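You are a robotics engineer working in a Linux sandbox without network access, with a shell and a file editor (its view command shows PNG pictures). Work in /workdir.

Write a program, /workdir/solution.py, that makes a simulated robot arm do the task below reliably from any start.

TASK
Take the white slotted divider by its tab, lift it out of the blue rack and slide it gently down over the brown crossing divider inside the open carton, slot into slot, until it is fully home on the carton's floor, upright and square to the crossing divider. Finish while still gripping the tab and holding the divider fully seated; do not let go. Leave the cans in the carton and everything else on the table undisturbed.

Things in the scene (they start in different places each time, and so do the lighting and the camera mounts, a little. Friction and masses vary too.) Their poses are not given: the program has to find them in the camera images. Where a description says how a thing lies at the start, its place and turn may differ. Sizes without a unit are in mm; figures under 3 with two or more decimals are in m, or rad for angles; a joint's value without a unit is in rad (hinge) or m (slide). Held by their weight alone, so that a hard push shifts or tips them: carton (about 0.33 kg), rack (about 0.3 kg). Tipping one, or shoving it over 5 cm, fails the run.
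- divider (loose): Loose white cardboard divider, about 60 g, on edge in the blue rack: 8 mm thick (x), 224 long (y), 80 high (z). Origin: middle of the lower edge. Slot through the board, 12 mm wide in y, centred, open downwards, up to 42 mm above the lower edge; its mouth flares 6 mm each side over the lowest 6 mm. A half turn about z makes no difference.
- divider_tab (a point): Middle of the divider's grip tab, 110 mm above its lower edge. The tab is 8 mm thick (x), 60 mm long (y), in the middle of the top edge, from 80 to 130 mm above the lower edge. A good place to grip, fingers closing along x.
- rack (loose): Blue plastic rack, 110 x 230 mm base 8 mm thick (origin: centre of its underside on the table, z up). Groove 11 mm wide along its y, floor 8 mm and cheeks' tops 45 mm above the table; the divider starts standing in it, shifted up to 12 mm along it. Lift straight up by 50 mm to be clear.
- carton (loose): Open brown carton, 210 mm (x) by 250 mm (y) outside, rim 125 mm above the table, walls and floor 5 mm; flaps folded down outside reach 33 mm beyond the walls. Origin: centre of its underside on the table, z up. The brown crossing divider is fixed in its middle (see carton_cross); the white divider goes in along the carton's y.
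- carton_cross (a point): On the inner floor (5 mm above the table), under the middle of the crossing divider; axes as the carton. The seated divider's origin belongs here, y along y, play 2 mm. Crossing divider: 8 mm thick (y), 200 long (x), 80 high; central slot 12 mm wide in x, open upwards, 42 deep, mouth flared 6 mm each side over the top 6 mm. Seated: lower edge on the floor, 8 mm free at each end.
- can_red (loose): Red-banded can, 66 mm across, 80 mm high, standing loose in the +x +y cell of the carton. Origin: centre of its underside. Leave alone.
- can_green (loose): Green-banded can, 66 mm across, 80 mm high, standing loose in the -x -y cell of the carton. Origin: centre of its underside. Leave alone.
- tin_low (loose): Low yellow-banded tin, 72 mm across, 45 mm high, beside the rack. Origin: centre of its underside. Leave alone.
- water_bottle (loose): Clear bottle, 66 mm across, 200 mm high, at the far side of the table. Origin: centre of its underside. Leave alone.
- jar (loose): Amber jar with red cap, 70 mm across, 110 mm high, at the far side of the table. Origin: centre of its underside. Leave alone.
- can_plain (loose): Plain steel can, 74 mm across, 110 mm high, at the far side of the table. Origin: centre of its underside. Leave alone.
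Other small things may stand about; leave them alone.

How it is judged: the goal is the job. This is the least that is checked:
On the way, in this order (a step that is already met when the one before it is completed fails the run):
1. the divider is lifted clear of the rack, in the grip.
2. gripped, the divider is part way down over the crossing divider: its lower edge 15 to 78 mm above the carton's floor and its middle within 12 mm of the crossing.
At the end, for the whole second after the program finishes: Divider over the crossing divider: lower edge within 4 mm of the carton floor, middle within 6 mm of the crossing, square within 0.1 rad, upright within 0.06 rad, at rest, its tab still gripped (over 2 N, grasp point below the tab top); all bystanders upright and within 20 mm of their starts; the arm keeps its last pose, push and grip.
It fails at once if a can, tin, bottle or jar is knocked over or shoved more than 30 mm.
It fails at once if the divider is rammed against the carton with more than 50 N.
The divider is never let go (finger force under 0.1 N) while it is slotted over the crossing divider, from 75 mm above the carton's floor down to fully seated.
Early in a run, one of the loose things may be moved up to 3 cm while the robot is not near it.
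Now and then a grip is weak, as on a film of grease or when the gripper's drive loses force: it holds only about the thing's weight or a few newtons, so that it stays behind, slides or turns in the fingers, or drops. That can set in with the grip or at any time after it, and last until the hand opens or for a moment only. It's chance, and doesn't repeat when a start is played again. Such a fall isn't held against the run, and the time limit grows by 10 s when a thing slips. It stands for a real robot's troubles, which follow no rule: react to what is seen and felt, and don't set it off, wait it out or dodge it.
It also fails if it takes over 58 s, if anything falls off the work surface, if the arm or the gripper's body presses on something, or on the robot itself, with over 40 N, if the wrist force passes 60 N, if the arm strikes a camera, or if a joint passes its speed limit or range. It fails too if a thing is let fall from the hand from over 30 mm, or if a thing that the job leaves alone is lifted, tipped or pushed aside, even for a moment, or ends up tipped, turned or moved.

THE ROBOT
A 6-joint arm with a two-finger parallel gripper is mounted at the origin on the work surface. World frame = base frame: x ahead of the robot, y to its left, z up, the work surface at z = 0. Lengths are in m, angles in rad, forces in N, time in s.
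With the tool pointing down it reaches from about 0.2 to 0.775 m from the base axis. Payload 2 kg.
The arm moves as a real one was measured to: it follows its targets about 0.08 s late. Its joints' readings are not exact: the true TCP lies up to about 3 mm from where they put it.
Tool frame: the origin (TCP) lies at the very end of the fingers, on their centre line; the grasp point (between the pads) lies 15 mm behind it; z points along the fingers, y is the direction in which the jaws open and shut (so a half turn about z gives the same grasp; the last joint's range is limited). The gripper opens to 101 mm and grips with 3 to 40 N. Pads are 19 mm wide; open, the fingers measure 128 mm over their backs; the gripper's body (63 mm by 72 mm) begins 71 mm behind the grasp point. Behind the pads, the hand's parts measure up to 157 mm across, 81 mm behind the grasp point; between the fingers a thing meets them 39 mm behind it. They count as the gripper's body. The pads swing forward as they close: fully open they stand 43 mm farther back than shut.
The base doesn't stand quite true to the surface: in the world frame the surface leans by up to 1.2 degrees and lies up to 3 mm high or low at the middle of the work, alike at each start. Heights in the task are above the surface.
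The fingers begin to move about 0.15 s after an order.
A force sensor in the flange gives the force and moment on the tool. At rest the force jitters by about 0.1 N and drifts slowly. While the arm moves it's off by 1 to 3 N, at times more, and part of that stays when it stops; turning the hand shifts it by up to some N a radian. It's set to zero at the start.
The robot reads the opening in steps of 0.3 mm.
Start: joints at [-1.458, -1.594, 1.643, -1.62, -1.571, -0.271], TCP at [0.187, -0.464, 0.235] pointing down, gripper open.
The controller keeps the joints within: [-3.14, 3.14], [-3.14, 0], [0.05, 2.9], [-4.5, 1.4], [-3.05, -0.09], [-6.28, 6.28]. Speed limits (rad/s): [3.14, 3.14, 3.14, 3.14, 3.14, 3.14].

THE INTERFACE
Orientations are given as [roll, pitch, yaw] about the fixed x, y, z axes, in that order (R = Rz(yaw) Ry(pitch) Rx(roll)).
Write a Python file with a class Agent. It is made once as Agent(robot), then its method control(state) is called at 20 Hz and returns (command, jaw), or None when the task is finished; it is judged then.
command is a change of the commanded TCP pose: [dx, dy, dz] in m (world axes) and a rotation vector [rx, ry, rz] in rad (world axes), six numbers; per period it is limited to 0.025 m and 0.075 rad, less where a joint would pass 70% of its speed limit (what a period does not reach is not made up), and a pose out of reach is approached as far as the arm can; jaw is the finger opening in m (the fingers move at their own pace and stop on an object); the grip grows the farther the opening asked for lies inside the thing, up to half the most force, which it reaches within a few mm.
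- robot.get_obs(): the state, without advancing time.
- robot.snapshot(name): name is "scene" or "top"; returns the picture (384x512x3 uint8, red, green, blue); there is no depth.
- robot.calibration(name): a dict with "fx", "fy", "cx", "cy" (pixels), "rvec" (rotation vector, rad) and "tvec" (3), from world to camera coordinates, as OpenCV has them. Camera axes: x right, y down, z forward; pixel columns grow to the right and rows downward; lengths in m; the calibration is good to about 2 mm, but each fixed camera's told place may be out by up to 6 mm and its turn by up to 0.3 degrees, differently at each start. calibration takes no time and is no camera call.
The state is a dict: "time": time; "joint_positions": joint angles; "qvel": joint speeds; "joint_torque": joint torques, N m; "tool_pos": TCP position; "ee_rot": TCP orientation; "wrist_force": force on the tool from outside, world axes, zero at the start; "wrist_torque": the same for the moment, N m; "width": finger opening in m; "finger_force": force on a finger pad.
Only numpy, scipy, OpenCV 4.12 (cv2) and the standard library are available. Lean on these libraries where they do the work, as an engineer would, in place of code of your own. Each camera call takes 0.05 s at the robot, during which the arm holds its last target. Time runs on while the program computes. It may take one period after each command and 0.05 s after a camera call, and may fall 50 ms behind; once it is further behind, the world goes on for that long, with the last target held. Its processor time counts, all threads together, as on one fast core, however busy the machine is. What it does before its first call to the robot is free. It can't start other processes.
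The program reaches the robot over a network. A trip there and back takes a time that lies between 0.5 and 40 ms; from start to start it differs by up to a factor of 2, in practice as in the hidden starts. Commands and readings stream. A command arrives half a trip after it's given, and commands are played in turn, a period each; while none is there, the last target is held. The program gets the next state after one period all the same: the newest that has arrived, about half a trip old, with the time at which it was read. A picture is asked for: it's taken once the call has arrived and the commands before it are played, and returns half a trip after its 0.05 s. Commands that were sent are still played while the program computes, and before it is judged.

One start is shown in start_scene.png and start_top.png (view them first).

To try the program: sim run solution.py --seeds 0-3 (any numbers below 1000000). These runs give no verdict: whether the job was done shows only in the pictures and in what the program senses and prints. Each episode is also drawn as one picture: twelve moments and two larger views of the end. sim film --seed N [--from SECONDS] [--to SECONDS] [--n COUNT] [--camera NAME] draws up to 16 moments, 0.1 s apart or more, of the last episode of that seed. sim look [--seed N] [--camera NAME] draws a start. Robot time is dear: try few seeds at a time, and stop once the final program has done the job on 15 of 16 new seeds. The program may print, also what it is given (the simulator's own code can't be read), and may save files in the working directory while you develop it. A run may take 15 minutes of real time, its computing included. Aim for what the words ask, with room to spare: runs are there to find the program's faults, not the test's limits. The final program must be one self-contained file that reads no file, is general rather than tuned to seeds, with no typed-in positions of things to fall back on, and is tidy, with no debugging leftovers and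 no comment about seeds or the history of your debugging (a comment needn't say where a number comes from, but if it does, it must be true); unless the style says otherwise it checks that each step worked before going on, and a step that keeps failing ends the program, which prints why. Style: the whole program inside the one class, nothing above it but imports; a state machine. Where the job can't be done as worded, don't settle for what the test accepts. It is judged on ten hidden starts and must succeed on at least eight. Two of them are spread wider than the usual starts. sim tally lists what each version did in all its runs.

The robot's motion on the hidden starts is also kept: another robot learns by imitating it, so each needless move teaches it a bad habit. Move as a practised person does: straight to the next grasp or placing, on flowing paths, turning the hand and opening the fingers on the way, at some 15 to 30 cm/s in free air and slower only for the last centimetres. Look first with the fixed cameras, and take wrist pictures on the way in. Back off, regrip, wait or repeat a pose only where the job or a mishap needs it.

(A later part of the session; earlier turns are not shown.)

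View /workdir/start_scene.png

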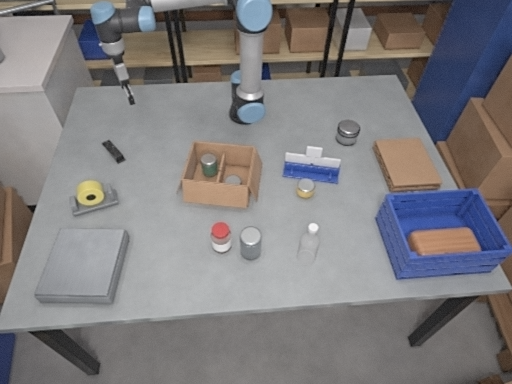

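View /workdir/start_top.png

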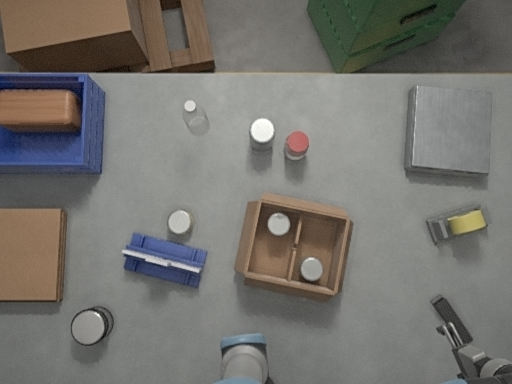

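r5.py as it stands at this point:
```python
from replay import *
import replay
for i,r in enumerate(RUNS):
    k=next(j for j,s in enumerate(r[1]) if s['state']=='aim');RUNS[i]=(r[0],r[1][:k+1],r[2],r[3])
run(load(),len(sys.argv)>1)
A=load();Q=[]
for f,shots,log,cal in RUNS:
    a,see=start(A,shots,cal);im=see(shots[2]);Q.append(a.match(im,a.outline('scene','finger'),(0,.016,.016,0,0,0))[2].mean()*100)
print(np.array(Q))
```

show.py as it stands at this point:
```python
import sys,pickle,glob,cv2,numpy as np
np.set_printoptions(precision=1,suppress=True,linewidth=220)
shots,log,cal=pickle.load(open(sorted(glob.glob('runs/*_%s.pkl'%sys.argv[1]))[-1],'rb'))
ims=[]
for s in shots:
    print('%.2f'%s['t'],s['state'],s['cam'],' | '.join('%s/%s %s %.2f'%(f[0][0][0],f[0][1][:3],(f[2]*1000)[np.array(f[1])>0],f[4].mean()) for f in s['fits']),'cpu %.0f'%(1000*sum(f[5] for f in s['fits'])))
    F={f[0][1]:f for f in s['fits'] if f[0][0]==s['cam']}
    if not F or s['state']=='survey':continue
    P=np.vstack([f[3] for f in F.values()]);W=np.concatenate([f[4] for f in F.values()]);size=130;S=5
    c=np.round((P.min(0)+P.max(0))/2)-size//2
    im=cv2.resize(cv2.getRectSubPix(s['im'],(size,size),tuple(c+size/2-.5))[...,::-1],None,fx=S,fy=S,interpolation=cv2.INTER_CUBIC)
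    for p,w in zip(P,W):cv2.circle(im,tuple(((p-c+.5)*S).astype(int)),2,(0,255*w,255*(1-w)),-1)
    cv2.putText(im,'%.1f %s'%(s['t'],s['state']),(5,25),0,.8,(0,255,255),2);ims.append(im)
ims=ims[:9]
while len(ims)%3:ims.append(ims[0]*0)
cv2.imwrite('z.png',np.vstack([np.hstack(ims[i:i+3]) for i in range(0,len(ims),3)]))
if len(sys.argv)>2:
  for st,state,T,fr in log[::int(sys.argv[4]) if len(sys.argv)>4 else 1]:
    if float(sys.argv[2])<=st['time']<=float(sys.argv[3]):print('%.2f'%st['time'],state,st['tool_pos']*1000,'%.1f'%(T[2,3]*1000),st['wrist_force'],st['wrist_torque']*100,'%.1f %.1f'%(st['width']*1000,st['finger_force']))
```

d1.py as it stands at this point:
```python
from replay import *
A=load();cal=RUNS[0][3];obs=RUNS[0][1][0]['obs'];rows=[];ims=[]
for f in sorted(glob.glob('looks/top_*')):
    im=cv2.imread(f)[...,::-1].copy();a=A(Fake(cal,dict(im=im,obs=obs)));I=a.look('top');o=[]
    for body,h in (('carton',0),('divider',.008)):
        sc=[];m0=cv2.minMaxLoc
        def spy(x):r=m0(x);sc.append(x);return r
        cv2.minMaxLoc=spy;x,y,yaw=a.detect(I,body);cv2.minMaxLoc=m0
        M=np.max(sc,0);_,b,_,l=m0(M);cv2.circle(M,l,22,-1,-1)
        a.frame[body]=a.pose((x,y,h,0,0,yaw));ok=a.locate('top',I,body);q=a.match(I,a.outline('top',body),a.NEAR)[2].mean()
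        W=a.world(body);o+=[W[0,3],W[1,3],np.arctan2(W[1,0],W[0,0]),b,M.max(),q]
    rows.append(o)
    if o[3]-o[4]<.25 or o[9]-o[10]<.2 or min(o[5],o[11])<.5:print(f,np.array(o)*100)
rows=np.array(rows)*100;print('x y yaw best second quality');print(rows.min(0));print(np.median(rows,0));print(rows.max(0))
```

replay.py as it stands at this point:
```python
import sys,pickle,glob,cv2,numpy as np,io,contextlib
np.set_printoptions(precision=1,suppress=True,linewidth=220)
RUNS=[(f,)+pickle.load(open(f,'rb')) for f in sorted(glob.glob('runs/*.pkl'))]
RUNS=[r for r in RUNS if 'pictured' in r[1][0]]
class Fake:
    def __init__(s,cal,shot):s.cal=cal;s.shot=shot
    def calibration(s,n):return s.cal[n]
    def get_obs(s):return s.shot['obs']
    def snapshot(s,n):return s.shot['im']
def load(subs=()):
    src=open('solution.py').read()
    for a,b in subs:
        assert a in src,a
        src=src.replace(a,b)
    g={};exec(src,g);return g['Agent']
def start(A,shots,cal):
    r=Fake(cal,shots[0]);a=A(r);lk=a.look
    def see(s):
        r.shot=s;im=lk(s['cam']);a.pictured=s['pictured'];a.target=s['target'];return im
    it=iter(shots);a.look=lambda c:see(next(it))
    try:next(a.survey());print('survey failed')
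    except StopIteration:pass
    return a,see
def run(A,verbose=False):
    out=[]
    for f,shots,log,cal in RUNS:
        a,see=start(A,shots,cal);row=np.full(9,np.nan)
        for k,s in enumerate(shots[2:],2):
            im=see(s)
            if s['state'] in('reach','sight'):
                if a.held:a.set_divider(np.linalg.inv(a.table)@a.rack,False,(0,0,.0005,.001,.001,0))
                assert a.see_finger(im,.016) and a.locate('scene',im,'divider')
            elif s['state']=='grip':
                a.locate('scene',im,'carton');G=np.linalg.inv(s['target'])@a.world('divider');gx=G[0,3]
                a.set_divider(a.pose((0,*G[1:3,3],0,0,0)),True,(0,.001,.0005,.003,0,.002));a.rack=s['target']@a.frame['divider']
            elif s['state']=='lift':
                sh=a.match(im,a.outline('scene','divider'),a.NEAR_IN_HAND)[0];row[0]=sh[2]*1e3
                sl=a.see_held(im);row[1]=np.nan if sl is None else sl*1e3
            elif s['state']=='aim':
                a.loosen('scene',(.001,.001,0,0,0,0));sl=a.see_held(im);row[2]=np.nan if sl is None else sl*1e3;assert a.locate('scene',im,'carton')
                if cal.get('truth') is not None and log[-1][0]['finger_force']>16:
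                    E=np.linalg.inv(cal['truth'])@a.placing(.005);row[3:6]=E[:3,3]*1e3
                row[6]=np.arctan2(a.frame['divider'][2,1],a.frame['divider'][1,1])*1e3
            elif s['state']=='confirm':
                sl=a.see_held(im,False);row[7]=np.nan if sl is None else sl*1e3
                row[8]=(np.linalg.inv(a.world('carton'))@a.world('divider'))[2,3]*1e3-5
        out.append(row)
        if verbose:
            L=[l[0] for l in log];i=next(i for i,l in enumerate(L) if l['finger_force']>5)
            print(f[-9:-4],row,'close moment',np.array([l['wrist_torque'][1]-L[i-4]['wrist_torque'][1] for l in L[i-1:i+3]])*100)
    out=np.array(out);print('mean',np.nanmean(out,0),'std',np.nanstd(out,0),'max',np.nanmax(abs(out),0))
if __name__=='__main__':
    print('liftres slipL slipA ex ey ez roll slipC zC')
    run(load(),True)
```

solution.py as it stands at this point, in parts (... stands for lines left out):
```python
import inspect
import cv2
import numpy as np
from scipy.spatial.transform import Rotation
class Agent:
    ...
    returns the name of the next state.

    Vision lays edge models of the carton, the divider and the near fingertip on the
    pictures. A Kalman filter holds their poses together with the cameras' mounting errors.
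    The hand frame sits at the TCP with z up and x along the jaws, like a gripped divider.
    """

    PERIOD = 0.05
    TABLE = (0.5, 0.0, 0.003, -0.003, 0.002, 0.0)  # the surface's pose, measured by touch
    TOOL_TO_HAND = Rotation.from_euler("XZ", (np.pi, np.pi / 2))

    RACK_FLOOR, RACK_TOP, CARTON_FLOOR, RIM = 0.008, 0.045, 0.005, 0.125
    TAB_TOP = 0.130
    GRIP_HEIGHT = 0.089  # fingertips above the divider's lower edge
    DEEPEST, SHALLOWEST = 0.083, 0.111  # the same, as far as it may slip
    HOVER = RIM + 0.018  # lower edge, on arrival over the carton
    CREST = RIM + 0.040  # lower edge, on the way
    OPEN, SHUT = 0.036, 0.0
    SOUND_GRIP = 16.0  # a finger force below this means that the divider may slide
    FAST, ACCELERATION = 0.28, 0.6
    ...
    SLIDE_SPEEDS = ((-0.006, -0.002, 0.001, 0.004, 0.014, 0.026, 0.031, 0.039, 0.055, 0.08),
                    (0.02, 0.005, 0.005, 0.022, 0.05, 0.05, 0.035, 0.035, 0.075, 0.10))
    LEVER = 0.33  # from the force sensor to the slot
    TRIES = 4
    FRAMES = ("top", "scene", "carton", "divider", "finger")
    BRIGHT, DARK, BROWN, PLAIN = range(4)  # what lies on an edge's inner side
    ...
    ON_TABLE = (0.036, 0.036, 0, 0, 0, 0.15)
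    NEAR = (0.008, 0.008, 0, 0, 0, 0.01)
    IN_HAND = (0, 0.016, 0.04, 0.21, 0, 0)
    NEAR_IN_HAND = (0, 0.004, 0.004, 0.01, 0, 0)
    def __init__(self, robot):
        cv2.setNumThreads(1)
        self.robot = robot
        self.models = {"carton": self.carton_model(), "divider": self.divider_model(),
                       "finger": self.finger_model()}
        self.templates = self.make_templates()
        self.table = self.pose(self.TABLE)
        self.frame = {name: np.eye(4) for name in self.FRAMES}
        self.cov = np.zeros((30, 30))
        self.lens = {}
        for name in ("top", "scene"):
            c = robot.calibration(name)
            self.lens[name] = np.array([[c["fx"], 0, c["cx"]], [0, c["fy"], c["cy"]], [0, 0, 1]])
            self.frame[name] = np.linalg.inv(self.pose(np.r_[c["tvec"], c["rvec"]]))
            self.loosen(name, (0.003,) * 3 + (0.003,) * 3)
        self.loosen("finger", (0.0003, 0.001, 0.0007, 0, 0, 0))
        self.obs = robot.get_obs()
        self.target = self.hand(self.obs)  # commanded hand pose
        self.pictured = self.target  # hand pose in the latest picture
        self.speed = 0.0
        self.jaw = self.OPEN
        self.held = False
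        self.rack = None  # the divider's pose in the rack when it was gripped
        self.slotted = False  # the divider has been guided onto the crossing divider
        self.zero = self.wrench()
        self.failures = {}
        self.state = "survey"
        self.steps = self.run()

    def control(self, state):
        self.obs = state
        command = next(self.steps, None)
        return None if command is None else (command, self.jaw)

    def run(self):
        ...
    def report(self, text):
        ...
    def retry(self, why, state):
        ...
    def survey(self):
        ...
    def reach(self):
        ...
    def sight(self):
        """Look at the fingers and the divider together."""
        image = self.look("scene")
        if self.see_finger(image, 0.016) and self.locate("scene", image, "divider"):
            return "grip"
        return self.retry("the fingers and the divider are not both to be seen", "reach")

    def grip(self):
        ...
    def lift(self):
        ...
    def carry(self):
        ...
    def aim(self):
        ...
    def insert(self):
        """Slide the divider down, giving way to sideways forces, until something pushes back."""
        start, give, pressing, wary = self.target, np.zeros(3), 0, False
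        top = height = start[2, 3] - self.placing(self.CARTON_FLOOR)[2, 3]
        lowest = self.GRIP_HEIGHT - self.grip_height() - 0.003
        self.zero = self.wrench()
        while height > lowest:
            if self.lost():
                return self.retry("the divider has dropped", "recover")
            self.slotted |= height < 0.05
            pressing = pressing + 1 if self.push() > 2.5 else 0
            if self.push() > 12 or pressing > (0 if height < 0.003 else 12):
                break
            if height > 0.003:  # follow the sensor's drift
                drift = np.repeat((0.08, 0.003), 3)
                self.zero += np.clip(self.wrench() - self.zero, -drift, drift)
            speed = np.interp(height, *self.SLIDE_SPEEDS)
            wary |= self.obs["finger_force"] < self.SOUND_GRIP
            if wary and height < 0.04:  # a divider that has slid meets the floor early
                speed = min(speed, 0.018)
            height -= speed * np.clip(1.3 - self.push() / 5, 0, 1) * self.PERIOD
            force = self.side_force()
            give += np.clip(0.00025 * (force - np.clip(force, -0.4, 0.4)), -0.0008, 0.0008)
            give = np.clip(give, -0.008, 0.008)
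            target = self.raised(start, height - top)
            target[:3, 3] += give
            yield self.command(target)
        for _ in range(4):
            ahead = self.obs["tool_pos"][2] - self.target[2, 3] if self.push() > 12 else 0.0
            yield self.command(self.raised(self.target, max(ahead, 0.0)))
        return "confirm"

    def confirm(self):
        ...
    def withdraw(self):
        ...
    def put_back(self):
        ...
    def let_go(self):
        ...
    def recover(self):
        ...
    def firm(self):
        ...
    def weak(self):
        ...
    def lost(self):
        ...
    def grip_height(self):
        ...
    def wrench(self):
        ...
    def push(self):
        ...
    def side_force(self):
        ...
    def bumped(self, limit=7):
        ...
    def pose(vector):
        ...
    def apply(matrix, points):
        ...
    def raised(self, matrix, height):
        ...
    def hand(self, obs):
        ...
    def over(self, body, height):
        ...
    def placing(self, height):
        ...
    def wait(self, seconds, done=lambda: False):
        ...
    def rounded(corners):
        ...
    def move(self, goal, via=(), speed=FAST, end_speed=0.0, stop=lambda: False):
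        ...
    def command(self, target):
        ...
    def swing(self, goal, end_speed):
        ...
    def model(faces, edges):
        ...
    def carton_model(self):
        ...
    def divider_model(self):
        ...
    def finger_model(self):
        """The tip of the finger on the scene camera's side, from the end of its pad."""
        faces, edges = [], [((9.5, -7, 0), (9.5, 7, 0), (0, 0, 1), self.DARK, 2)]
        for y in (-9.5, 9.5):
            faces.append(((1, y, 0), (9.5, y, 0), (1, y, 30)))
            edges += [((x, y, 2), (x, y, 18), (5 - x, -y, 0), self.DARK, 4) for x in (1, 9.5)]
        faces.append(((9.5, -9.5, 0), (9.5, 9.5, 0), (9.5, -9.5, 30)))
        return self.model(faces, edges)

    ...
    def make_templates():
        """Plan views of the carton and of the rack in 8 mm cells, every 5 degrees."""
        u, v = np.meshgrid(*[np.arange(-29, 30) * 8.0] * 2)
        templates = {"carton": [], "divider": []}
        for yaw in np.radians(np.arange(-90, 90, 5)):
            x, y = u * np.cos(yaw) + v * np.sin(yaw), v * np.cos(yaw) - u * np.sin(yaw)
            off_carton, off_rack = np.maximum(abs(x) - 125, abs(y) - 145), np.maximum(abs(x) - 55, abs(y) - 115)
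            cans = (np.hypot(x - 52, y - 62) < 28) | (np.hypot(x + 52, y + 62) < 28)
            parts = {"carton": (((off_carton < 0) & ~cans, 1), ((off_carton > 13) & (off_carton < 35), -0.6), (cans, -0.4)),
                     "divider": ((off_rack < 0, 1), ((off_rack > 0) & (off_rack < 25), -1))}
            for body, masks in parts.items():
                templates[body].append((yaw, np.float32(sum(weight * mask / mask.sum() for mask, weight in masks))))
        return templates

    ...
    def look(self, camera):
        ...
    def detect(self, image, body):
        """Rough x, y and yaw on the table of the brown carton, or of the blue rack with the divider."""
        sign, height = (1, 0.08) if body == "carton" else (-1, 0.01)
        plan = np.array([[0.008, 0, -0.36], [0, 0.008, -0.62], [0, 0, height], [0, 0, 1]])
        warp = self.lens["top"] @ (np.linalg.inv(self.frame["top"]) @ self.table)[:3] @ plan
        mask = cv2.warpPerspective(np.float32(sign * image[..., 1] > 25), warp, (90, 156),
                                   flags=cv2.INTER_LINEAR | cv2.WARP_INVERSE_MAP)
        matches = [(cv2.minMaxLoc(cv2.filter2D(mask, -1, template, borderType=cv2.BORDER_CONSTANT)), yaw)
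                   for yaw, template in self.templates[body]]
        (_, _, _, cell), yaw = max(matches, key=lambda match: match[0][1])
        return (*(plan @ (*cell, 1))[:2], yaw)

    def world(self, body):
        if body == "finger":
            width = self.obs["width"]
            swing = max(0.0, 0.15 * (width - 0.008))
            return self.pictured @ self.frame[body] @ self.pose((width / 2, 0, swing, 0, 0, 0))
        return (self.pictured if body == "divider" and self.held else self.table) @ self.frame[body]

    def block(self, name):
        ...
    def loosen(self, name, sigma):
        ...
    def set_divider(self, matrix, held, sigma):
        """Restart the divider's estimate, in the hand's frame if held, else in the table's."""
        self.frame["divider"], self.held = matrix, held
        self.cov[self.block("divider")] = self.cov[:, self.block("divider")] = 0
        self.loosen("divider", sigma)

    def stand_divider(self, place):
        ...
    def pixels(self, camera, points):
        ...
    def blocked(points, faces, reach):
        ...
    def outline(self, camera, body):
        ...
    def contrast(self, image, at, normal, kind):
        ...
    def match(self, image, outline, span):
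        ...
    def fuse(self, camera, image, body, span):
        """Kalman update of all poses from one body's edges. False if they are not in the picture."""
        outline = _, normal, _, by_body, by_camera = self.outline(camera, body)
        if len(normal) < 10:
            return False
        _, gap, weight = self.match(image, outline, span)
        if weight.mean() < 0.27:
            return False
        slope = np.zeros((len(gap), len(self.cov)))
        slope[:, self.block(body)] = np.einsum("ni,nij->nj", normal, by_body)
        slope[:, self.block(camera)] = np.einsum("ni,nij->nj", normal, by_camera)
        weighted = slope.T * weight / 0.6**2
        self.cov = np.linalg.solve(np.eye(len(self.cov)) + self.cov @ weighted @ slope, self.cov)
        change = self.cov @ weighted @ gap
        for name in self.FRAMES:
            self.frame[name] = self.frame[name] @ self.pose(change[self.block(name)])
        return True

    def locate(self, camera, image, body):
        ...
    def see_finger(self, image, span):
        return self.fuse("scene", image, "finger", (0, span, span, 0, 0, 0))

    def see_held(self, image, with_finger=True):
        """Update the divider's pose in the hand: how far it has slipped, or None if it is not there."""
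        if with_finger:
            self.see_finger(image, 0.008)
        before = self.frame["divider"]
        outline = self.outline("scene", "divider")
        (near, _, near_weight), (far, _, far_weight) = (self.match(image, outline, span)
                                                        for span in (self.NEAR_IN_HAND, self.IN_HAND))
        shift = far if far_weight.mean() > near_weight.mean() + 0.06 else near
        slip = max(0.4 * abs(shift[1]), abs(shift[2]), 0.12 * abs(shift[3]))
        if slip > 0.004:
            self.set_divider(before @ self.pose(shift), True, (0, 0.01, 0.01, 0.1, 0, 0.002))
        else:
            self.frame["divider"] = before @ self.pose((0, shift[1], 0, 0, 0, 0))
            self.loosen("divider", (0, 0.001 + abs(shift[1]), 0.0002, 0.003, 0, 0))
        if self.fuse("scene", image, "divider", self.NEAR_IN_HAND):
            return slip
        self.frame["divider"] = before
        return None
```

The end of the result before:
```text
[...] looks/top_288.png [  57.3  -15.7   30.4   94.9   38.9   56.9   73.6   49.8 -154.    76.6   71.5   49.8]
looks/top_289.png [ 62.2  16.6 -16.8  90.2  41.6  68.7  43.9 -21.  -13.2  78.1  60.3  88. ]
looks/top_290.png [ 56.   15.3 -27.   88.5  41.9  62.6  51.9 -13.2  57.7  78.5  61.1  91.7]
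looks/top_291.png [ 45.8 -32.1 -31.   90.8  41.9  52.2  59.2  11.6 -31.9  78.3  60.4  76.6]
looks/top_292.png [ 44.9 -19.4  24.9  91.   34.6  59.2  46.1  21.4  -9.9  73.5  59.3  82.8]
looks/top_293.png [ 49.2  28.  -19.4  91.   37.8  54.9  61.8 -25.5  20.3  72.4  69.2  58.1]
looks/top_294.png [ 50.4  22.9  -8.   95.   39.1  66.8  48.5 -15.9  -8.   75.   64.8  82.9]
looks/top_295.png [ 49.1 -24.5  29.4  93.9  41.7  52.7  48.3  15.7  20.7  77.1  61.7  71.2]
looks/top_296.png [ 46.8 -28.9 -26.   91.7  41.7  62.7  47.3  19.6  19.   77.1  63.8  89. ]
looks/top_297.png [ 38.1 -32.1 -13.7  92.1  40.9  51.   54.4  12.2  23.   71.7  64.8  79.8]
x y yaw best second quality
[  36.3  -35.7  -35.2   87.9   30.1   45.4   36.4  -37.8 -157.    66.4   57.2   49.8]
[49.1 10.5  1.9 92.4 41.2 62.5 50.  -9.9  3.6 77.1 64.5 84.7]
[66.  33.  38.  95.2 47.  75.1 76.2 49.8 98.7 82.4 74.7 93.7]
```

```bash
cd /workdir; python3 - <<'E'
s=open('solution.py').read()
def between(a,b,new):
    global s
    i=s.index(a);j=s.index(b,i);s=s[:i]+new+s[j:]
def rep(a,b):
    global s
    assert a in s,a
    s=s.replace(a,b)
between('''        """Rough x, y and yaw''','''    def world(''','''        """Rough x, y and yaw on the table of the brown carton, or of the blue rack with the divider."""
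        sign, height = (1, 0.08) if body == "carton" else (-1, 0.01)
        plan = np.array([[0.008, 0, -0.46], [0, 0.008, -0.76], [0, 0, height], [0, 0, 1]])
        warp = self.lens["top"] @ (np.linalg.inv(self.frame["top"]) @ self.table)[:3] @ plan
        mask = cv2.warpPerspective(np.float32(sign * image[..., 1] > 25), warp, (112, 190),
                                   flags=cv2.INTER_LINEAR | cv2.WARP_INVERSE_MAP, borderMode=cv2.BORDER_REPLICATE)
        rows, columns = np.indices(mask.shape)
        x, y = np.tensordot((self.table @ plan)[:2], [columns, rows, np.ones(mask.shape)], 1)
        in_reach = np.uint8(np.hypot(x, y) < self.REACH)
        matches = [(cv2.minMaxLoc(cv2.filter2D(mask, -1, template), in_reach), yaw)
                   for yaw, template in self.templates[body]]
        (_, _, _, cell), yaw = max(matches, key=lambda match: match[0][1])
        return (*(plan @ (*cell, 1))[:2], yaw)

''')
rep("    PERIOD = 0.05\n","    PERIOD = 0.05\n    REACH = 0.775\n")
rep("(off_rack > 0) & (off_rack < 25), -1))","(off_rack > 5) & (off_rack < 35), -1.5))")
rep('''            edges += [((x, y, 2), (x, y, 18), (5 - x, -y, 0), self.DARK, 4) for x in (1, 9.5)]
''','''            edges += [((x, y, 2), (x, y, 18), (np.sign(5 - x), -np.sign(y), 0), self.DARK, 4) for x in (1, 9.5)]
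            edges.append(((2.5, y, 0), (8, y, 0), (0, 0, 1), self.DARK, 2))
''')
rep("if len(normal) < 10:","if len(normal) < 8:")
open('solution.py','w').write(s)
d=open('d1.py').read().replace("def spy(x):r=m0(x);sc.append(x);return r","def spy(x,k):r=m0(x,k);sc.append(np.where(k>0,x,-1));return r")
open('d1.py','w').write(d)
E
python3 d1.py; python3 r5.py 2>/dev/null; cat solution.py devtail.py > dev.py; for s in 110 246 272 228; do sim run dev.py --seeds $s | grep -v drawn; done
```

```text
looks/top_209.png [ 49.1 -29.5 -29.9  91.6  41.1  49.2  46.7  29.8  55.2  81.2  25.6  81.3]
looks/top_236.png [ 42.3 -23.8  17.9  93.6  39.9  67.7  65.6  14.9 -15.9  82.2  64.9  89.7]
looks/top_250.png [ 49.9  21.8 -19.6  92.5  30.6  47.2  45.9 -23.   23.8  88.   44.5  82.6]
looks/top_262.png [ 46.3 -33.4  22.8  90.   45.9  46.9  54.   25.3  -3.4  83.9  19.3  58.2]
looks/top_263.png [ 43.7  26.9  10.1  89.5  44.8  45.2  50.1 -34.9  23.1  86.6  23.5  83.5]
x y yaw best second quality
[ 36.3 -35.7 -35.2  88.5  30.4  45.2  36.4 -37.8 -62.9  80.2  13.5  51.9]
[ 49.1  10.5   1.9  92.2  44.2  62.5  49.7 -11.6   4.2  86.1  26.9  84.9]
[66.  33.  38.  95.4 47.7 75.1 65.6 31.1 98.7 91.4 68.6 93.7]
mean [-0.7  1.3  1.4 -0.2  0.1 -0.1  0.1  nan  nan] std [1.4 0.7 0.8 1.  0.8 0.3 2.4 nan nan] max [3.8 3.  3.8 1.8 1.4 0.6 5.6 nan nan]
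[77.9 89.8 80.  79.6 70.1 75.7 77.  75.5 81.1 89.2 84.2 80.5 89.6 84.  84.6 86.1 83.1 78.2 72.5 78.1 84.4 73.1 79.4 93.1 80.7]
seed 110: ran (12.0 s, 0.13 s of it while the program computed)
  peaks (forces smoothed over 0.04 s; joint_speed as a share of its limit): {'wrist_N': 8.19, 'joint_speed': 0.27}
  printed:
     10.7 s confirm: seated: [ 0.2  0.7 -0.1] mm and 0.001 rad from home, push 7.8 N, grip 19.3 N
    log 3302
1 run
seed 246: ran (10.35 s, 0.13 s of it while the program computed)
  peaks (forces smoothed over 0.04 s; joint_speed as a share of its limit): {'wrist_N': 5.4, 'joint_speed': 0.38}
  printed:
      9.1 s confirm: seated: [ 0.2  1.9 -0.1] mm and 0.002 rad from home, push 6.2 N, grip 17.9 N
    log 4343
1 run
seed 272: ran (10.31 s, 0.14 s of it while the program computed)
  peaks (forces smoothed over 0.04 s; joint_speed as a share of its limit): {'wrist_N': 5.75, 'joint_speed': 0.43}
  printed:
      9.0 s confirm: seated: [ 0.2 -0.1 -0.5] mm and 0.003 rad from home, push 5.4 N, grip 24.8 N
    log 5632
1 run
seed 228: ran (10.1 s, 0.13 s of it while the program computed)
  peaks (forces smoothed over 0.04 s; joint_speed as a share of its limit): {'wrist_N': 14.27, 'joint_speed': 0.37}
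  printed:
      8.8 s confirm: seated: [ 0.4 -0.8  3.1] mm and 0.001 rad from home, push 2.8 N, grip 24.7 N
    log 6626
1 run
```

```bash
cd /workdir; sim tally | tail -2; python3 show.py 4343;  python3 show.py 5632 2.5 9.5 4; python3 show.py 6626 2.5 9.5 2
```

View /workdir/z.png

```text
version 13, dev.py: 4 runs, on seeds 110,228,246,272; peak wrist force 14 N, highest fall 0 mm, largest shift of a thing to be left alone 1 mm
The program as it stands hasn't run.
0.00 survey top  cpu 0
0.05 survey scene t/car [  2.6   2.1 -18.3] 0.68 | t/car [-0.  -0.  -0.4] 0.68 | s/car [ 3.7 -9.2 -6.2] 0.53 | t/div [  2.7  13.7 -43.9] 0.94 | t/div [ 0.  -0.1  0.1] 0.94 | s/div [ 0.6 -1.7  0.6] 0.66 cpu 28
2.39 sight scene s/fin [  3.6 -11.7] 0.84 | s/div [-0.   0.6  1.5] 0.68 | s/div [-0.   0.6  1.5] 0.68 cpu 8
3.34 grip scene s/car [-0.1 -0.  -1.6] 0.56 | s/car [-0.1 -0.  -1.6] 0.56 cpu 19
4.09 lift scene s/fin [ 0.7 -3.8] 0.76 | s/div [ 1.8 -2.4  1. ] 0.54 | s/div [ 1.8 -2.4  1. ] 0.54 | s/div [ 0.5 -2.5  2.1] 0.54 cpu 12
6.20 aim scene s/fin [-0.2  0.1] 0.89 | s/div [-1.7  0.8 -2.3] 0.57 | s/div [-1.7  0.8 -2.3] 0.57 | s/div [-0.1  0.8 -2.7] 0.57 | s/car [ 0.1 -0.2 -4.7] 0.51 | s/car [ 0.1 -0.2 -4.7] 0.51 cpu 20
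9.00 confirm scene s/div [2.2 0.2 5.4] 0.63 | s/div [2.2 0.2 5.4] 0.63 | s/div [-0.1  0.2  5.6] 0.63 cpu 8
0.00 survey top  cpu 0
0.05 survey scene t/car [ 4.9  1.5 48.9] 0.61 | t/car [ 0.  -0.  -0.2] 0.59 | s/car [ 7.4  5.4 -7.2] 0.49 | t/div [  5.4   2.6 -10.3] 0.87 | t/div [ 0. -0.  0.] 0.87 | s/div [-0.9  0.6 -1.6] 0.73 cpu 34
2.50 sight scene s/fin [ 12.2 -16.6] 0.81 | s/div [-0.2  0.3  1.1] 0.72 | s/div [-0.2  0.3  1.1] 0.72 cpu 8
3.45 grip scene s/car [ 0.7 -0.   5. ] 0.51 | s/car [ 0.7 -0.   5. ] 0.51 cpu 20
4.20 lift scene s/fin [ 0.3 -1.1] 0.79 | s/div [-0.3  0.4 -0.5] 0.57 | s/div [-0.3  0.4 -0.5] 0.57 | s/div [-0.   0.4 -0.6] 0.57 cpu 16
6.10 aim scene s/fin [-0.3  0.1] 0.74 | s/div [-0.9 -4.9 -3.1] 0.64 | s/div [-0.9 -4.9 -3.1] 0.64 | s/div [-0.  -0.  -0.1] 0.64 | s/car [-1.8  0.4 -4.5] 0.47 | s/car [-1.8  0.4 -4.5] 0.47 cpu 28
8.96 confirm scene s/div [0.3 0.7 6. ] 0.68 | s/div [0.3 0.7 5.9] 0.68 | s/div [-0.1  0.7  5.9] 0.68 cpu 8
2.70 grip [521.1 -82.9 194.5] 177.1 [ 1.5 -1.1  2.1] [2.4 0.9 2.9] 36.1 0.0
2.90 grip [518.7 -86.3 165. ] 144.5 [ 1.3 -2.6  1.4] [-0.5  4.2  3.5] 36.1 0.0
3.10 grip [517.2 -88.4 132.3] 113.0 [ 1.9 -0.7  0.8] [0.9 0.8 3.4] 36.1 0.0
3.30 grip [516.5 -89.  105.7] 100.4 [ 1.2 -2.   0.2] [0.  2.9 3.4] 36.1 0.0
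3.55 grip [516.6 -89.1 100.3] 100.4 [ 1.2 -1.6  0.9] [1.8 1.2 3.7] 31.0 0.0
3.75 lift [516.7 -89.1 100.5] 101.1 [ 1.6 -2.5  1.7] [-20.  -11.5   4. ] 7.4 17.1
3.95 lift [516.5 -89.  105. ] 115.3 [ 1.1 -0.8 -0.6] [ 0.2 -0.3  2.9] 7.4 17.1
4.15 lift [516.7 -89.  121.8] 132.4 [ 1.9 -1.2 -0.2] [ 2.2 -1.5  2.6] 7.4 17.1
4.40 carry [516.5 -88.9 140. ] 158.6 [ 0.6 -1.  -1.7] [ 0.1 -1.2  3.3] 7.4 17.1
4.60 carry [516.7 -88.7 173.9] 205.6 [ 1.1 -1.1 -0.8] [-2.7 -1.5  3.1] 7.4 17.1
4.80 carry [516.3 -76.9 224.2] 247.8 [ 1.4 -3.3 -1.6] [-21.2  -1.    2.5] 7.4 17.1
5.00 carry [513.6 -32.5 253.6] 256.3 [ 0.4 -1.   0.6] [-4.5  0.4  1.8] 7.4 17.1
5.20 carry [509.6  22.8 256.3] 256.3 [-0.1 -0.5  0.2] [ 3.   1.8 -0.2] 8.0 3.8
5.40 carry [505.9  78.3 256.3] 256.3 [0.4 0.3 0.9] [1.1 1.  1.2] 7.1 24.0
5.60 carry [502.1 133.8 256.3] 256.2 [-0.  -1.2  0.8] [ 1.  -1.7 -0.4] 7.1 24.0
5.80 carry [498.5 188.7 255.1] 250.9 [ 0.2 -1.  -0.4] [11.2  1.2 -0.3] 7.1 24.0
6.00 carry [495.7 227.7 246.4] 237.0 [ 0.4  0.4 -0. ] [20.6  0.5 -1.8] 7.1 24.0
6.26 insert [494.6 237.6 232. ] 220.2 [0.2 1.1 1.3] [-0.4 -4.5 -2.1] 7.1 24.0
6.46 insert [493.2 238.1 212.7] 200.2 [0.1 0.5 0.1] [ 0.5 -0.3 -1.2] 7.1 24.0
6.66 insert [493.1 238.  192.7] 180.2 [ 0.1 -0.3  0.2] [ 0.5  0.  -1.2] 7.1 24.0
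6.86 insert [493.1 238.  172.9] 161.8 [-0.4  0.5  0.5] [ 0.7  0.6 -0.8] 7.1 24.0
7.06 insert [493.  237.9 155.9] 147.5 [ 0.2 -0.6 -0. ] [ 1.5 -1.7 -1.1] 7.1 24.0
7.26 insert [492.9 237.9 143.6] 138.7 [-0.5  1.  -0.3] [1. 1. 1.] 7.1 24.0
7.46 insert [493.  237.9 136. ] 131.7 [ 0.4 -0.4  0.5] [ 1.1 -0.3 -0.4] 7.1 24.0
7.66 insert [493.  237.9 128.7] 122.8 [-0.2 -0.   0.7] [ 2.1  1.2 -0. ] 7.1 24.0
7.86 insert [492.9 237.8 119. ] 112.8 [-0.3 -0.5  0.8] [ 0.5 -0.6 -1.6] 7.1 24.0
8.06 insert [492.9 237.8 109.7] 105.8 [0.2 0.5 0.7] [ 1.4 -0.8 -1.4] 7.1 24.0
8.26 insert [492.9 237.8 104.1] 102.5 [-0.1  0.3 -0.2] [ 3.1 -0.1  0.3] 7.1 24.0
8.46 insert [492.9 237.8 102. ] 101.4 [-0.2  0.2 -0.2] [ 0.   0.8 -2.5] 7.1 24.0
8.66 insert [492.9 237.7 101. ] 100.4 [ 0.1 -0.2  1. ] [-12.9   2.4  -0.4] 7.1 24.1
8.86 insert [493.2 237.6 100.6] 100.2 [-0.8 -1.4  6.3] [-32.8  24.4   0.8] 7.1 24.9
0.00 survey top  cpu 0
0.05 survey scene t/car [-3.6  7.7 17.7] 0.64 | t/car [0. 0. 0.] 0.64 | s/car [-1.8  2.   4.9] 0.52 | t/div [ 1.1  1.7 26.1] 0.90 | t/div [-0.   0.1 -0.1] 0.91 | s/div [ 0.3 -0.8  3. ] 0.66 cpu 32
2.24 sight scene s/fin [ 2.7 -0.5] 0.78 | s/div [ 0.  -0.9  1.6] 0.66 | s/div [ 0.  -0.9  1.6] 0.66 cpu 11
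3.19 grip scene s/car [-0.1  0.1  1. ] 0.53 | s/car [-0.1  0.1  1. ] 0.53 cpu 24
3.94 lift scene s/fin [-0.1 -1.4] 0.90 | s/div [1.1 0.1 1.2] 0.54 | s/div [1.1 0.1 1.2] 0.54 | s/div [0.2 0.1 1.7] 0.53 cpu 12
6.35 aim scene s/fin [0.7 0.4] 0.90 | s/div [ 0.5 -2.8 -0.5] 0.73 | s/div [ 0.5 -2.8 -0.5] 0.73 | s/div [ 0.  -2.8 -0.5] 0.73 | s/car [-0.7 -0.2  5.5] 0.54 | s/car [-0.7 -0.2  5.5] 0.54 cpu 31
8.75 confirm scene s/div [-1.1 -0.9 -1.5] 0.68 | s/div [-1.1 -0.9 -1.5] 0.68 | s/div [ 0.3 -0.9 -1.7] 0.68 cpu 8
2.59 grip [ 554.3 -214.9  173.2] 152.7 [0.8 0.7 1.1] [ 2.4 -2.6  1. ] 36.1 0.0
2.69 grip [ 554.6 -215.4  156.9] 136.4 [1.1 0.7 0.4] [0.6 0.3 1.2] 36.1 0.0
2.79 grip [ 554.8 -215.8  140.4] 120.1 [0.7 0.1 0.5] [ 0.4  0.7 -0.8] 36.1 0.0
2.89 grip [ 554.8 -216.1  124.2] 107.6 [ 0.8 -0.1 -0.5] [ 1.2  0.2 -1. ] 36.1 0.0
2.99 grip [ 554.7 -216.1  110.6] 101.4 [ 1.   0.2 -1.3] [ 1.  -1.2 -2. ] 36.1 0.0
3.09 grip [ 554.6 -216.1  102.7] 100.5 [-0.   0.1 -0.4] [ 0.7 -1.9 -0.5] 36.1 0.0
3.19 grip [ 554.7 -216.2  100.5] 100.5 [0.3 0.2 0.6] [ 0.6 -2.7  0.8] 36.1 0.0
3.34 grip [ 554.8 -216.2  100.5] 100.5 [0.2 0.1 0.6] [-0.1 -1.3  1. ] 24.7 0.0
3.44 grip [ 554.8 -216.2  100.5] 100.5 [-0.   0.3  0.5] [ 1.6 -2.2  0.5] 11.9 0.0
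3.54 lift [ 554.9 -216.3  100.7] 103.3 [0.7 0.2 0.2] [ 1.4 -2.8 -0.8] 7.4 17.1
3.64 lift [ 554.7 -216.1  102.4] 111.2 [ 0.6 -0.1 -0.6] [ 1.1 -1.5  0.8] 7.4 17.0
3.74 lift [ 554.7 -216.1  108.9] 119.9 [ 0.4  0.3 -0.7] [ 1.6 -0.5  0.4] 7.4 17.0
3.84 lift [ 554.9 -216.2  117.6] 128.5 [ 0.4  0.5 -0.9] [-0.3 -0.5  1.4] 7.4 17.0
3.94 lift [ 554.9 -216.2  126.3] 137.0 [ 0.  -0.8 -0.2] [ 0.8 -2.4 -0.7] 7.4 17.0
4.10 lift [ 554.8 -216.   135.3] 150.5 [ 0.3  0.3 -2. ] [0.2 0.8 0.6] 7.4 17.0
4.20 carry [ 554.8 -216.   146.8] 168.4 [-0.2  0.6 -1.8] [-0.2 -0.1  0.4] 7.4 17.0
4.30 carry [ 554.9 -216.   163.6] 192.2 [-0.6  0.7 -0.9] [-1.8 -2.6  0.4] 7.4 17.0
4.40 carry [ 554.7 -215.3  185.9] 218.9 [-0.7  0.1 -1.1] [-10.5  -3.7   0.8] 7.4 17.0
4.50 carry [ 553.3 -210.3  212. ] 240.7 [ 0.6 -0.9 -0.6] [-20.4  -4.6  -1.1] 7.4 17.0
4.60 carry [ 549.2 -196.6  235.2] 252.9 [ 0.5 -2.   0.4] [-17.2  -4.9   1.1] 7.4 17.0
4.70 carry [ 542.5 -174.8  250. ] 256.5 [ 0.  -1.4  0.6] [-9.3 -2.  -2.7] 7.4 17.0
4.80 carry [ 534.5 -149.   255.9] 256.6 [-0.5 -2.4  1.3] [-0.6 -1.9 -1.4] 7.4 17.0
4.90 carry [ 526.  -122.3  256.7] 256.6 [-0.  -1.4 -0. ] [-0.2 -1.7 -1.6] 7.4 17.0
5.00 carry [517.7 -95.7 256.6] 256.6 [ 0.8 -1.7 -0.6] [ 1.5  0.1 -0.1] 7.4 17.0
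5.10 carry [509.3 -69.1 256.6] 256.6 [-0.4  0.4 -1. ] [ 1.3 -0.2  1.3] 7.4 17.0
5.20 carry [501.  -42.5 256.6] 256.6 [-1.9 -0.4 -2.2] [-1.5  0.   0.8] 7.4 17.0
5.30 carry [492.6 -16.  256.6] 256.6 [ 0.2 -0.1  0.5] [ 0.7  0.1 -0.5] 7.4 17.0
5.40 carry [484.3  10.6 256.6] 256.6 [ 0.2  0.1 -0.7] [-0.1 -0.6 -0.7] 7.4 17.0
5.50 carry [476.   37.2 256.6] 256.6 [-0.1 -0.6 -0.7] [-1.1 -0.1 -2.2] 7.4 17.0
5.60 carry [467.7  63.8 256.6] 256.6 [-0.6  0.6 -0.3] [-0.4 -1.5 -1.5] 7.4 17.0
5.70 carry [459.4  90.3 256.6] 256.6 [-0.9  0.2  0. ] [ 0.4 -0.7 -1.3] 7.4 17.0
5.80 carry [451.  116.9 256.6] 256.6 [ 0.6 -0.  -0.7] [ 0.5 -1.7 -1.4] 7.4 17.0
5.90 carry [442.7 143.4 256.6] 256.0 [ 0.7  1.  -0.2] [-1.7  0.   0.4] 7.4 17.0
6.00 carry [434.4 169.9 256.2] 253.4 [-0.7  0.8 -0.8] [ 4.7  1.2 -0.3] 7.4 17.0
6.10 carry [426.8 194.3 254.1] 248.5 [-0.5  0.8 -0. ] [11.5  2.  -1. ] 7.4 17.0
6.20 carry [420.8 213.1 249.7] 241.2 [-1.1  1.4  0.3] [14.7  4.  -1.6] 7.4 17.0
6.30 carry [417.  224.9 243.2] 234.6 [-1.8  1.6 -0.5] [19.   4.   0.1] 8.0 3.9
6.45 aim [415.4 229.2 234.6] 226.6 [-1.1  0.1 -0.4] [ 3.9 -0.7 -0.7] 7.1 24.2
6.55 insert [415.  229.  228.8] 216.1 [-0.1  0.4  1.3] [ 1.1 -3.2 -1.1] 7.1 24.2
6.65 insert [414.1 228.6 218.7] 206.1 [-0.8  0.9  0.1] [-0.8 -0.5 -0.6] 7.1 24.2
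6.75 insert [414.  228.6 208.6] 196.1 [-0.9  0.7 -0.4] [ 0.1 -0.9  0.6] 7.1 24.2
6.85 insert [413.9 228.6 198.6] 186.1 [-0.6  0.4 -0. ] [ 1.4 -0.5 -1.4] 7.1 24.2
6.95 insert [413.9 228.5 188.6] 176.1 [-1.1 -0.4  0.7] [0.4 0.3 1.1] 7.1 24.2
7.05 insert [413.9 228.5 178.6] 166.5 [-1.2  0.2 -0.6] [ 0.3 -0.4 -0.5] 7.1 24.2
7.15 insert [413.8 228.5 168.8] 157.8 [-0.8 -0.  -0.2] [ 1.6 -3.  -0.8] 7.1 24.2
7.25 insert [413.8 228.4 159.9] 149.9 [-0.5 -0.4  0. ] [ 0.1 -0.8 -0.8] 7.1 24.2
7.35 insert [413.8 228.4 151.8] 143.4 [-0.6 -0.3 -0.2] [-0.5 -2.  -0.6] 7.1 24.2
7.45 insert [413.7 228.4 144.9] 138.4 [-0.6  0.1  0.1] [-1.5 -1.5  2.1] 7.1 24.2
7.55 insert [413.7 228.4 139.6] 134.6 [-1.2  0.5 -0.4] [ 0.7 -0.6  1.3] 7.1 24.2
7.65 insert [413.7 228.3 135.5] 131.1 [-0.6  0.6  0.1] [ 0.8 -0.8  0.5] 7.1 24.2
7.75 insert [413.8 228.3 131.9] 127.6 [-0.8  0.  -0. ] [ 1.1 -1.   0.4] 7.1 24.2
7.85 insert [413.8 228.3 128.4] 123.7 [-0.8  0.1  0.3] [-0.7 -2.3  0.1] 7.1 24.2
7.95 insert [413.8 228.3 124.6] 118.7 [-0.5  0.3  0.5] [-1.1 -3.3  0.9] 7.1 24.2
8.05 insert [413.8 228.3 120. ] 113.7 [-0.7  1.1  0.1] [ 1.1 -1.6 -0. ] 7.1 24.2
8.15 insert [413.7 228.3 115. ] 108.7 [-0.9  0.1  0.3] [ 1.7 -1.5 -1.4] 7.1 24.2
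8.25 insert [413.7 228.3 110. ] 104.7 [-0.7  0.6  0.5] [-0.  -2.5  0.6] 7.1 24.2
8.35 insert [413.7 228.3 105.7] 101.7 [-1.2 -0.2 -0.3] [ 1.7 -2.3  0.2] 7.1 24.2
8.45 insert [413.7 228.3 102.4] 99.6 [-0.5  0.5 -0.1] [ 0.6 -1.7  0.4] 7.1 24.2
8.55 insert [413.8 228.3 100.2] 100.2 [-1.1 -1.  12.8] [-54.8  26.    1.2] 7.1 26.1
8.65 insert [414.  228.2 100.3] 100.2 [-2.3 -0.2  4.2] [-26.5  55.1  -0.6] 7.1 25.0
8.75 None [413.8 228.3 100.3] 100.2 [-1.6  0.2  2.5] [-11.4  20.8   0.4] 7.1 24.7
```

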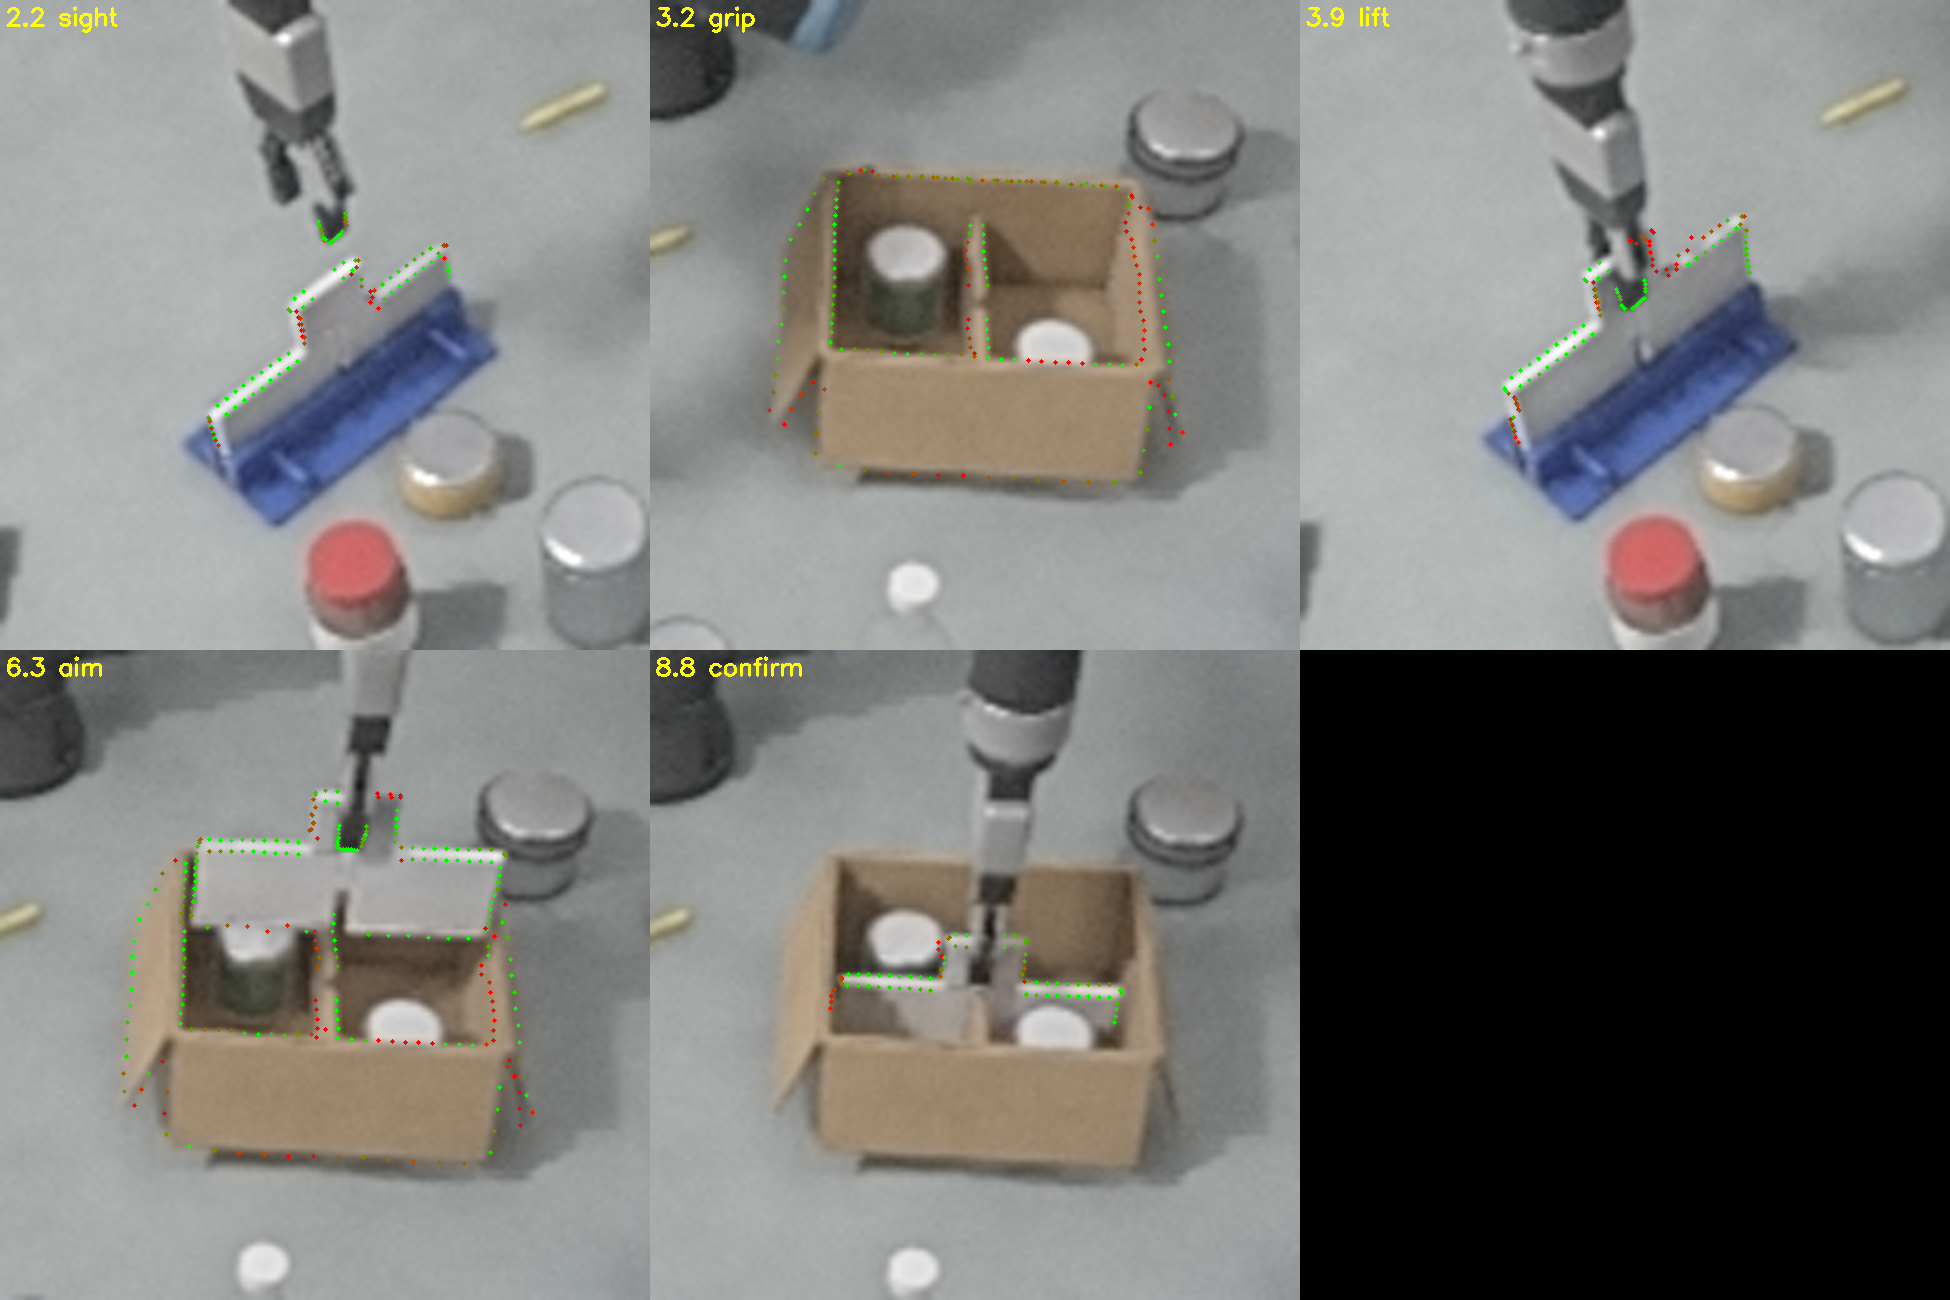

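```bash
cd /workdir; python3 - <<'E'
s=open('solution.py').read()
def rep(a,b):
    global s
    assert a in s,a
    s=s.replace(a,b)
rep("(0, span, span, 0, 0, 0)","(span, span, 0, 0, 0, 0)")
rep("self.see_finger(image, 0.016)","self.see_finger(image, 0.02)")
rep('''        self.held = False
        self.rack''','''        self.held = False
        self.slackened = False  # the grip has been slack since the divider was last seen in it
        self.rack''')
rep('''        self.obs = state
        command''','''        self.obs = state
        self.slackened |= self.held and state["finger_force"] < self.SOUND_GRIP
        command''')
rep("start, give, pressing, wary = self.target, np.zeros(3), 0, False","start, give, pressing = self.target, np.zeros(3), 0")
rep('''            wary |= self.obs["finger_force"] < self.SOUND_GRIP
            if wary and''','''            if self.slackened and''')
rep('''        if slip > 0.004:
''','''        if slip > 0.004 or self.slackened:
''')
rep('''self.NEAR_IN_HAND):
            return slip''','''self.NEAR_IN_HAND):
            self.slackened = False
            return slip''')
rep('''        self.frame["divider"], self.held = matrix, held
''','''        self.frame["divider"], self.held = matrix, held
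        self.slackened &= held
''')
rep('''            parts = {"carton": (((off_carton < 0) & ~cans, 1), ((off_carton > 13) & (off_carton < 35), -0.6), (cans, -0.4)),
                     "divider": ((off_rack < 0, 1), ((off_rack > 5) & (off_rack < 35), -1.5))}
''','''            parts = {"carton": [((off_carton < 0) & ~cans, 1), (cans, -0.4),
                                ((off_carton > 13) & (off_carton < 35), -0.6)],
                     "divider": [((off_rack < 0) & (abs(x) > 15), 1),
                                 ((off_rack > 5) & (off_rack < 35), -1.5)]}
''')
open('solution.py','w').write(s)
E
sed -i 's/see_finger(im,.016)/see_finger(im,.02)/' replay.py; python3 r5.py 2>/dev/null
for s in $(seq 299 600); do f=$(sim look --seed $s --camera top | sed 's/picture: //'); mv $f looks/top_$s.png; done
cat >> d1.py <<'E'
F=sorted(glob.glob('looks/top_*'));r=rows/100
rel=r[:,8]-np.arctan2(-.08-r[:,7],1.43-r[:,6])
for name,v in (('rel',abs(rel)),('rackx',r[:,6]+.11*abs(np.sin(r[:,8]))),('cartonx',r[:,0]),('near',-np.hypot(*(r[:,:2]-r[:,6:8]).T)),('turn',abs(r[:,8]-r[:,2]))):
    print(name,[(F[i][10:-4],round(float(v[i]),2)) for i in np.argsort(-v)[:4]])
E
sed -i 's/min(o\[5\],o\[11\])<.5/min(o[5],o[11])<.42/' d1.py; python3 d1.py
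```

```text
mean [-0.7  1.2  1.5 -0.2  0.1 -0.1  0.   nan  nan] std [1.5 0.7 1.  1.  0.8 0.3 2.2 nan nan] max [4.1 2.9 4.9 1.8 1.4 0.6 5.6 nan nan]
[77.9 89.8 80.1 79.6 70.1 75.7 77.  75.4 81.1 89.2 84.2 80.5 89.6 84.2 84.6 86.1 83.  78.2 72.6 78.1 84.4 73.  79.5 93.1 80.7 81.7 84.4 81.3 78. ]
looks/top_348.png [ 48.7 -30.6  11.5  91.6  43.4  36.2  36.8  22.2  -0.5  97.9  22.6  65.4]
looks/top_381.png [ 55.2 -32.1  10.1  92.1  40.6  40.1  48.4  25.4  36.   92.3  17.9  61.9]
looks/top_400.png [ 40.1 -31.4  -3.5  87.3  43.5  38.4  39.6   8.7   0.1  99.6  21.4  77.9]
x y yaw best second quality
[ 35.2 -36.6 -35.3  78.3  30.4  36.2  33.5 -37.8 -80.6  79.8  10.8  51.9]
[ 49.6  10.3   2.1  92.4  44.1  62.4  50.4 -10.3  -0.4  96.   25.6  84.6]
[ 66.   33.   38.   95.6  49.   78.5  67.2  36.1  98.7 100.   69.3  96.3]
rel [('411', 1.16), ('502', 1.09), ('595', 1.07), ('565', 1.01)]
rackx [('208', 0.72), ('505', 0.72), ('493', 0.71), ('429', 0.69)]
cartonx [('227', 0.66), ('504', 0.66), ('461', 0.66), ('399', 0.66)]
near [('290', -0.29), ('298', -0.29), ('255', -0.3), ('552', -0.31)]
turn [('585', 1.05), ('429', 1.04), ('565', 0.98), ('491', 0.98)]
```

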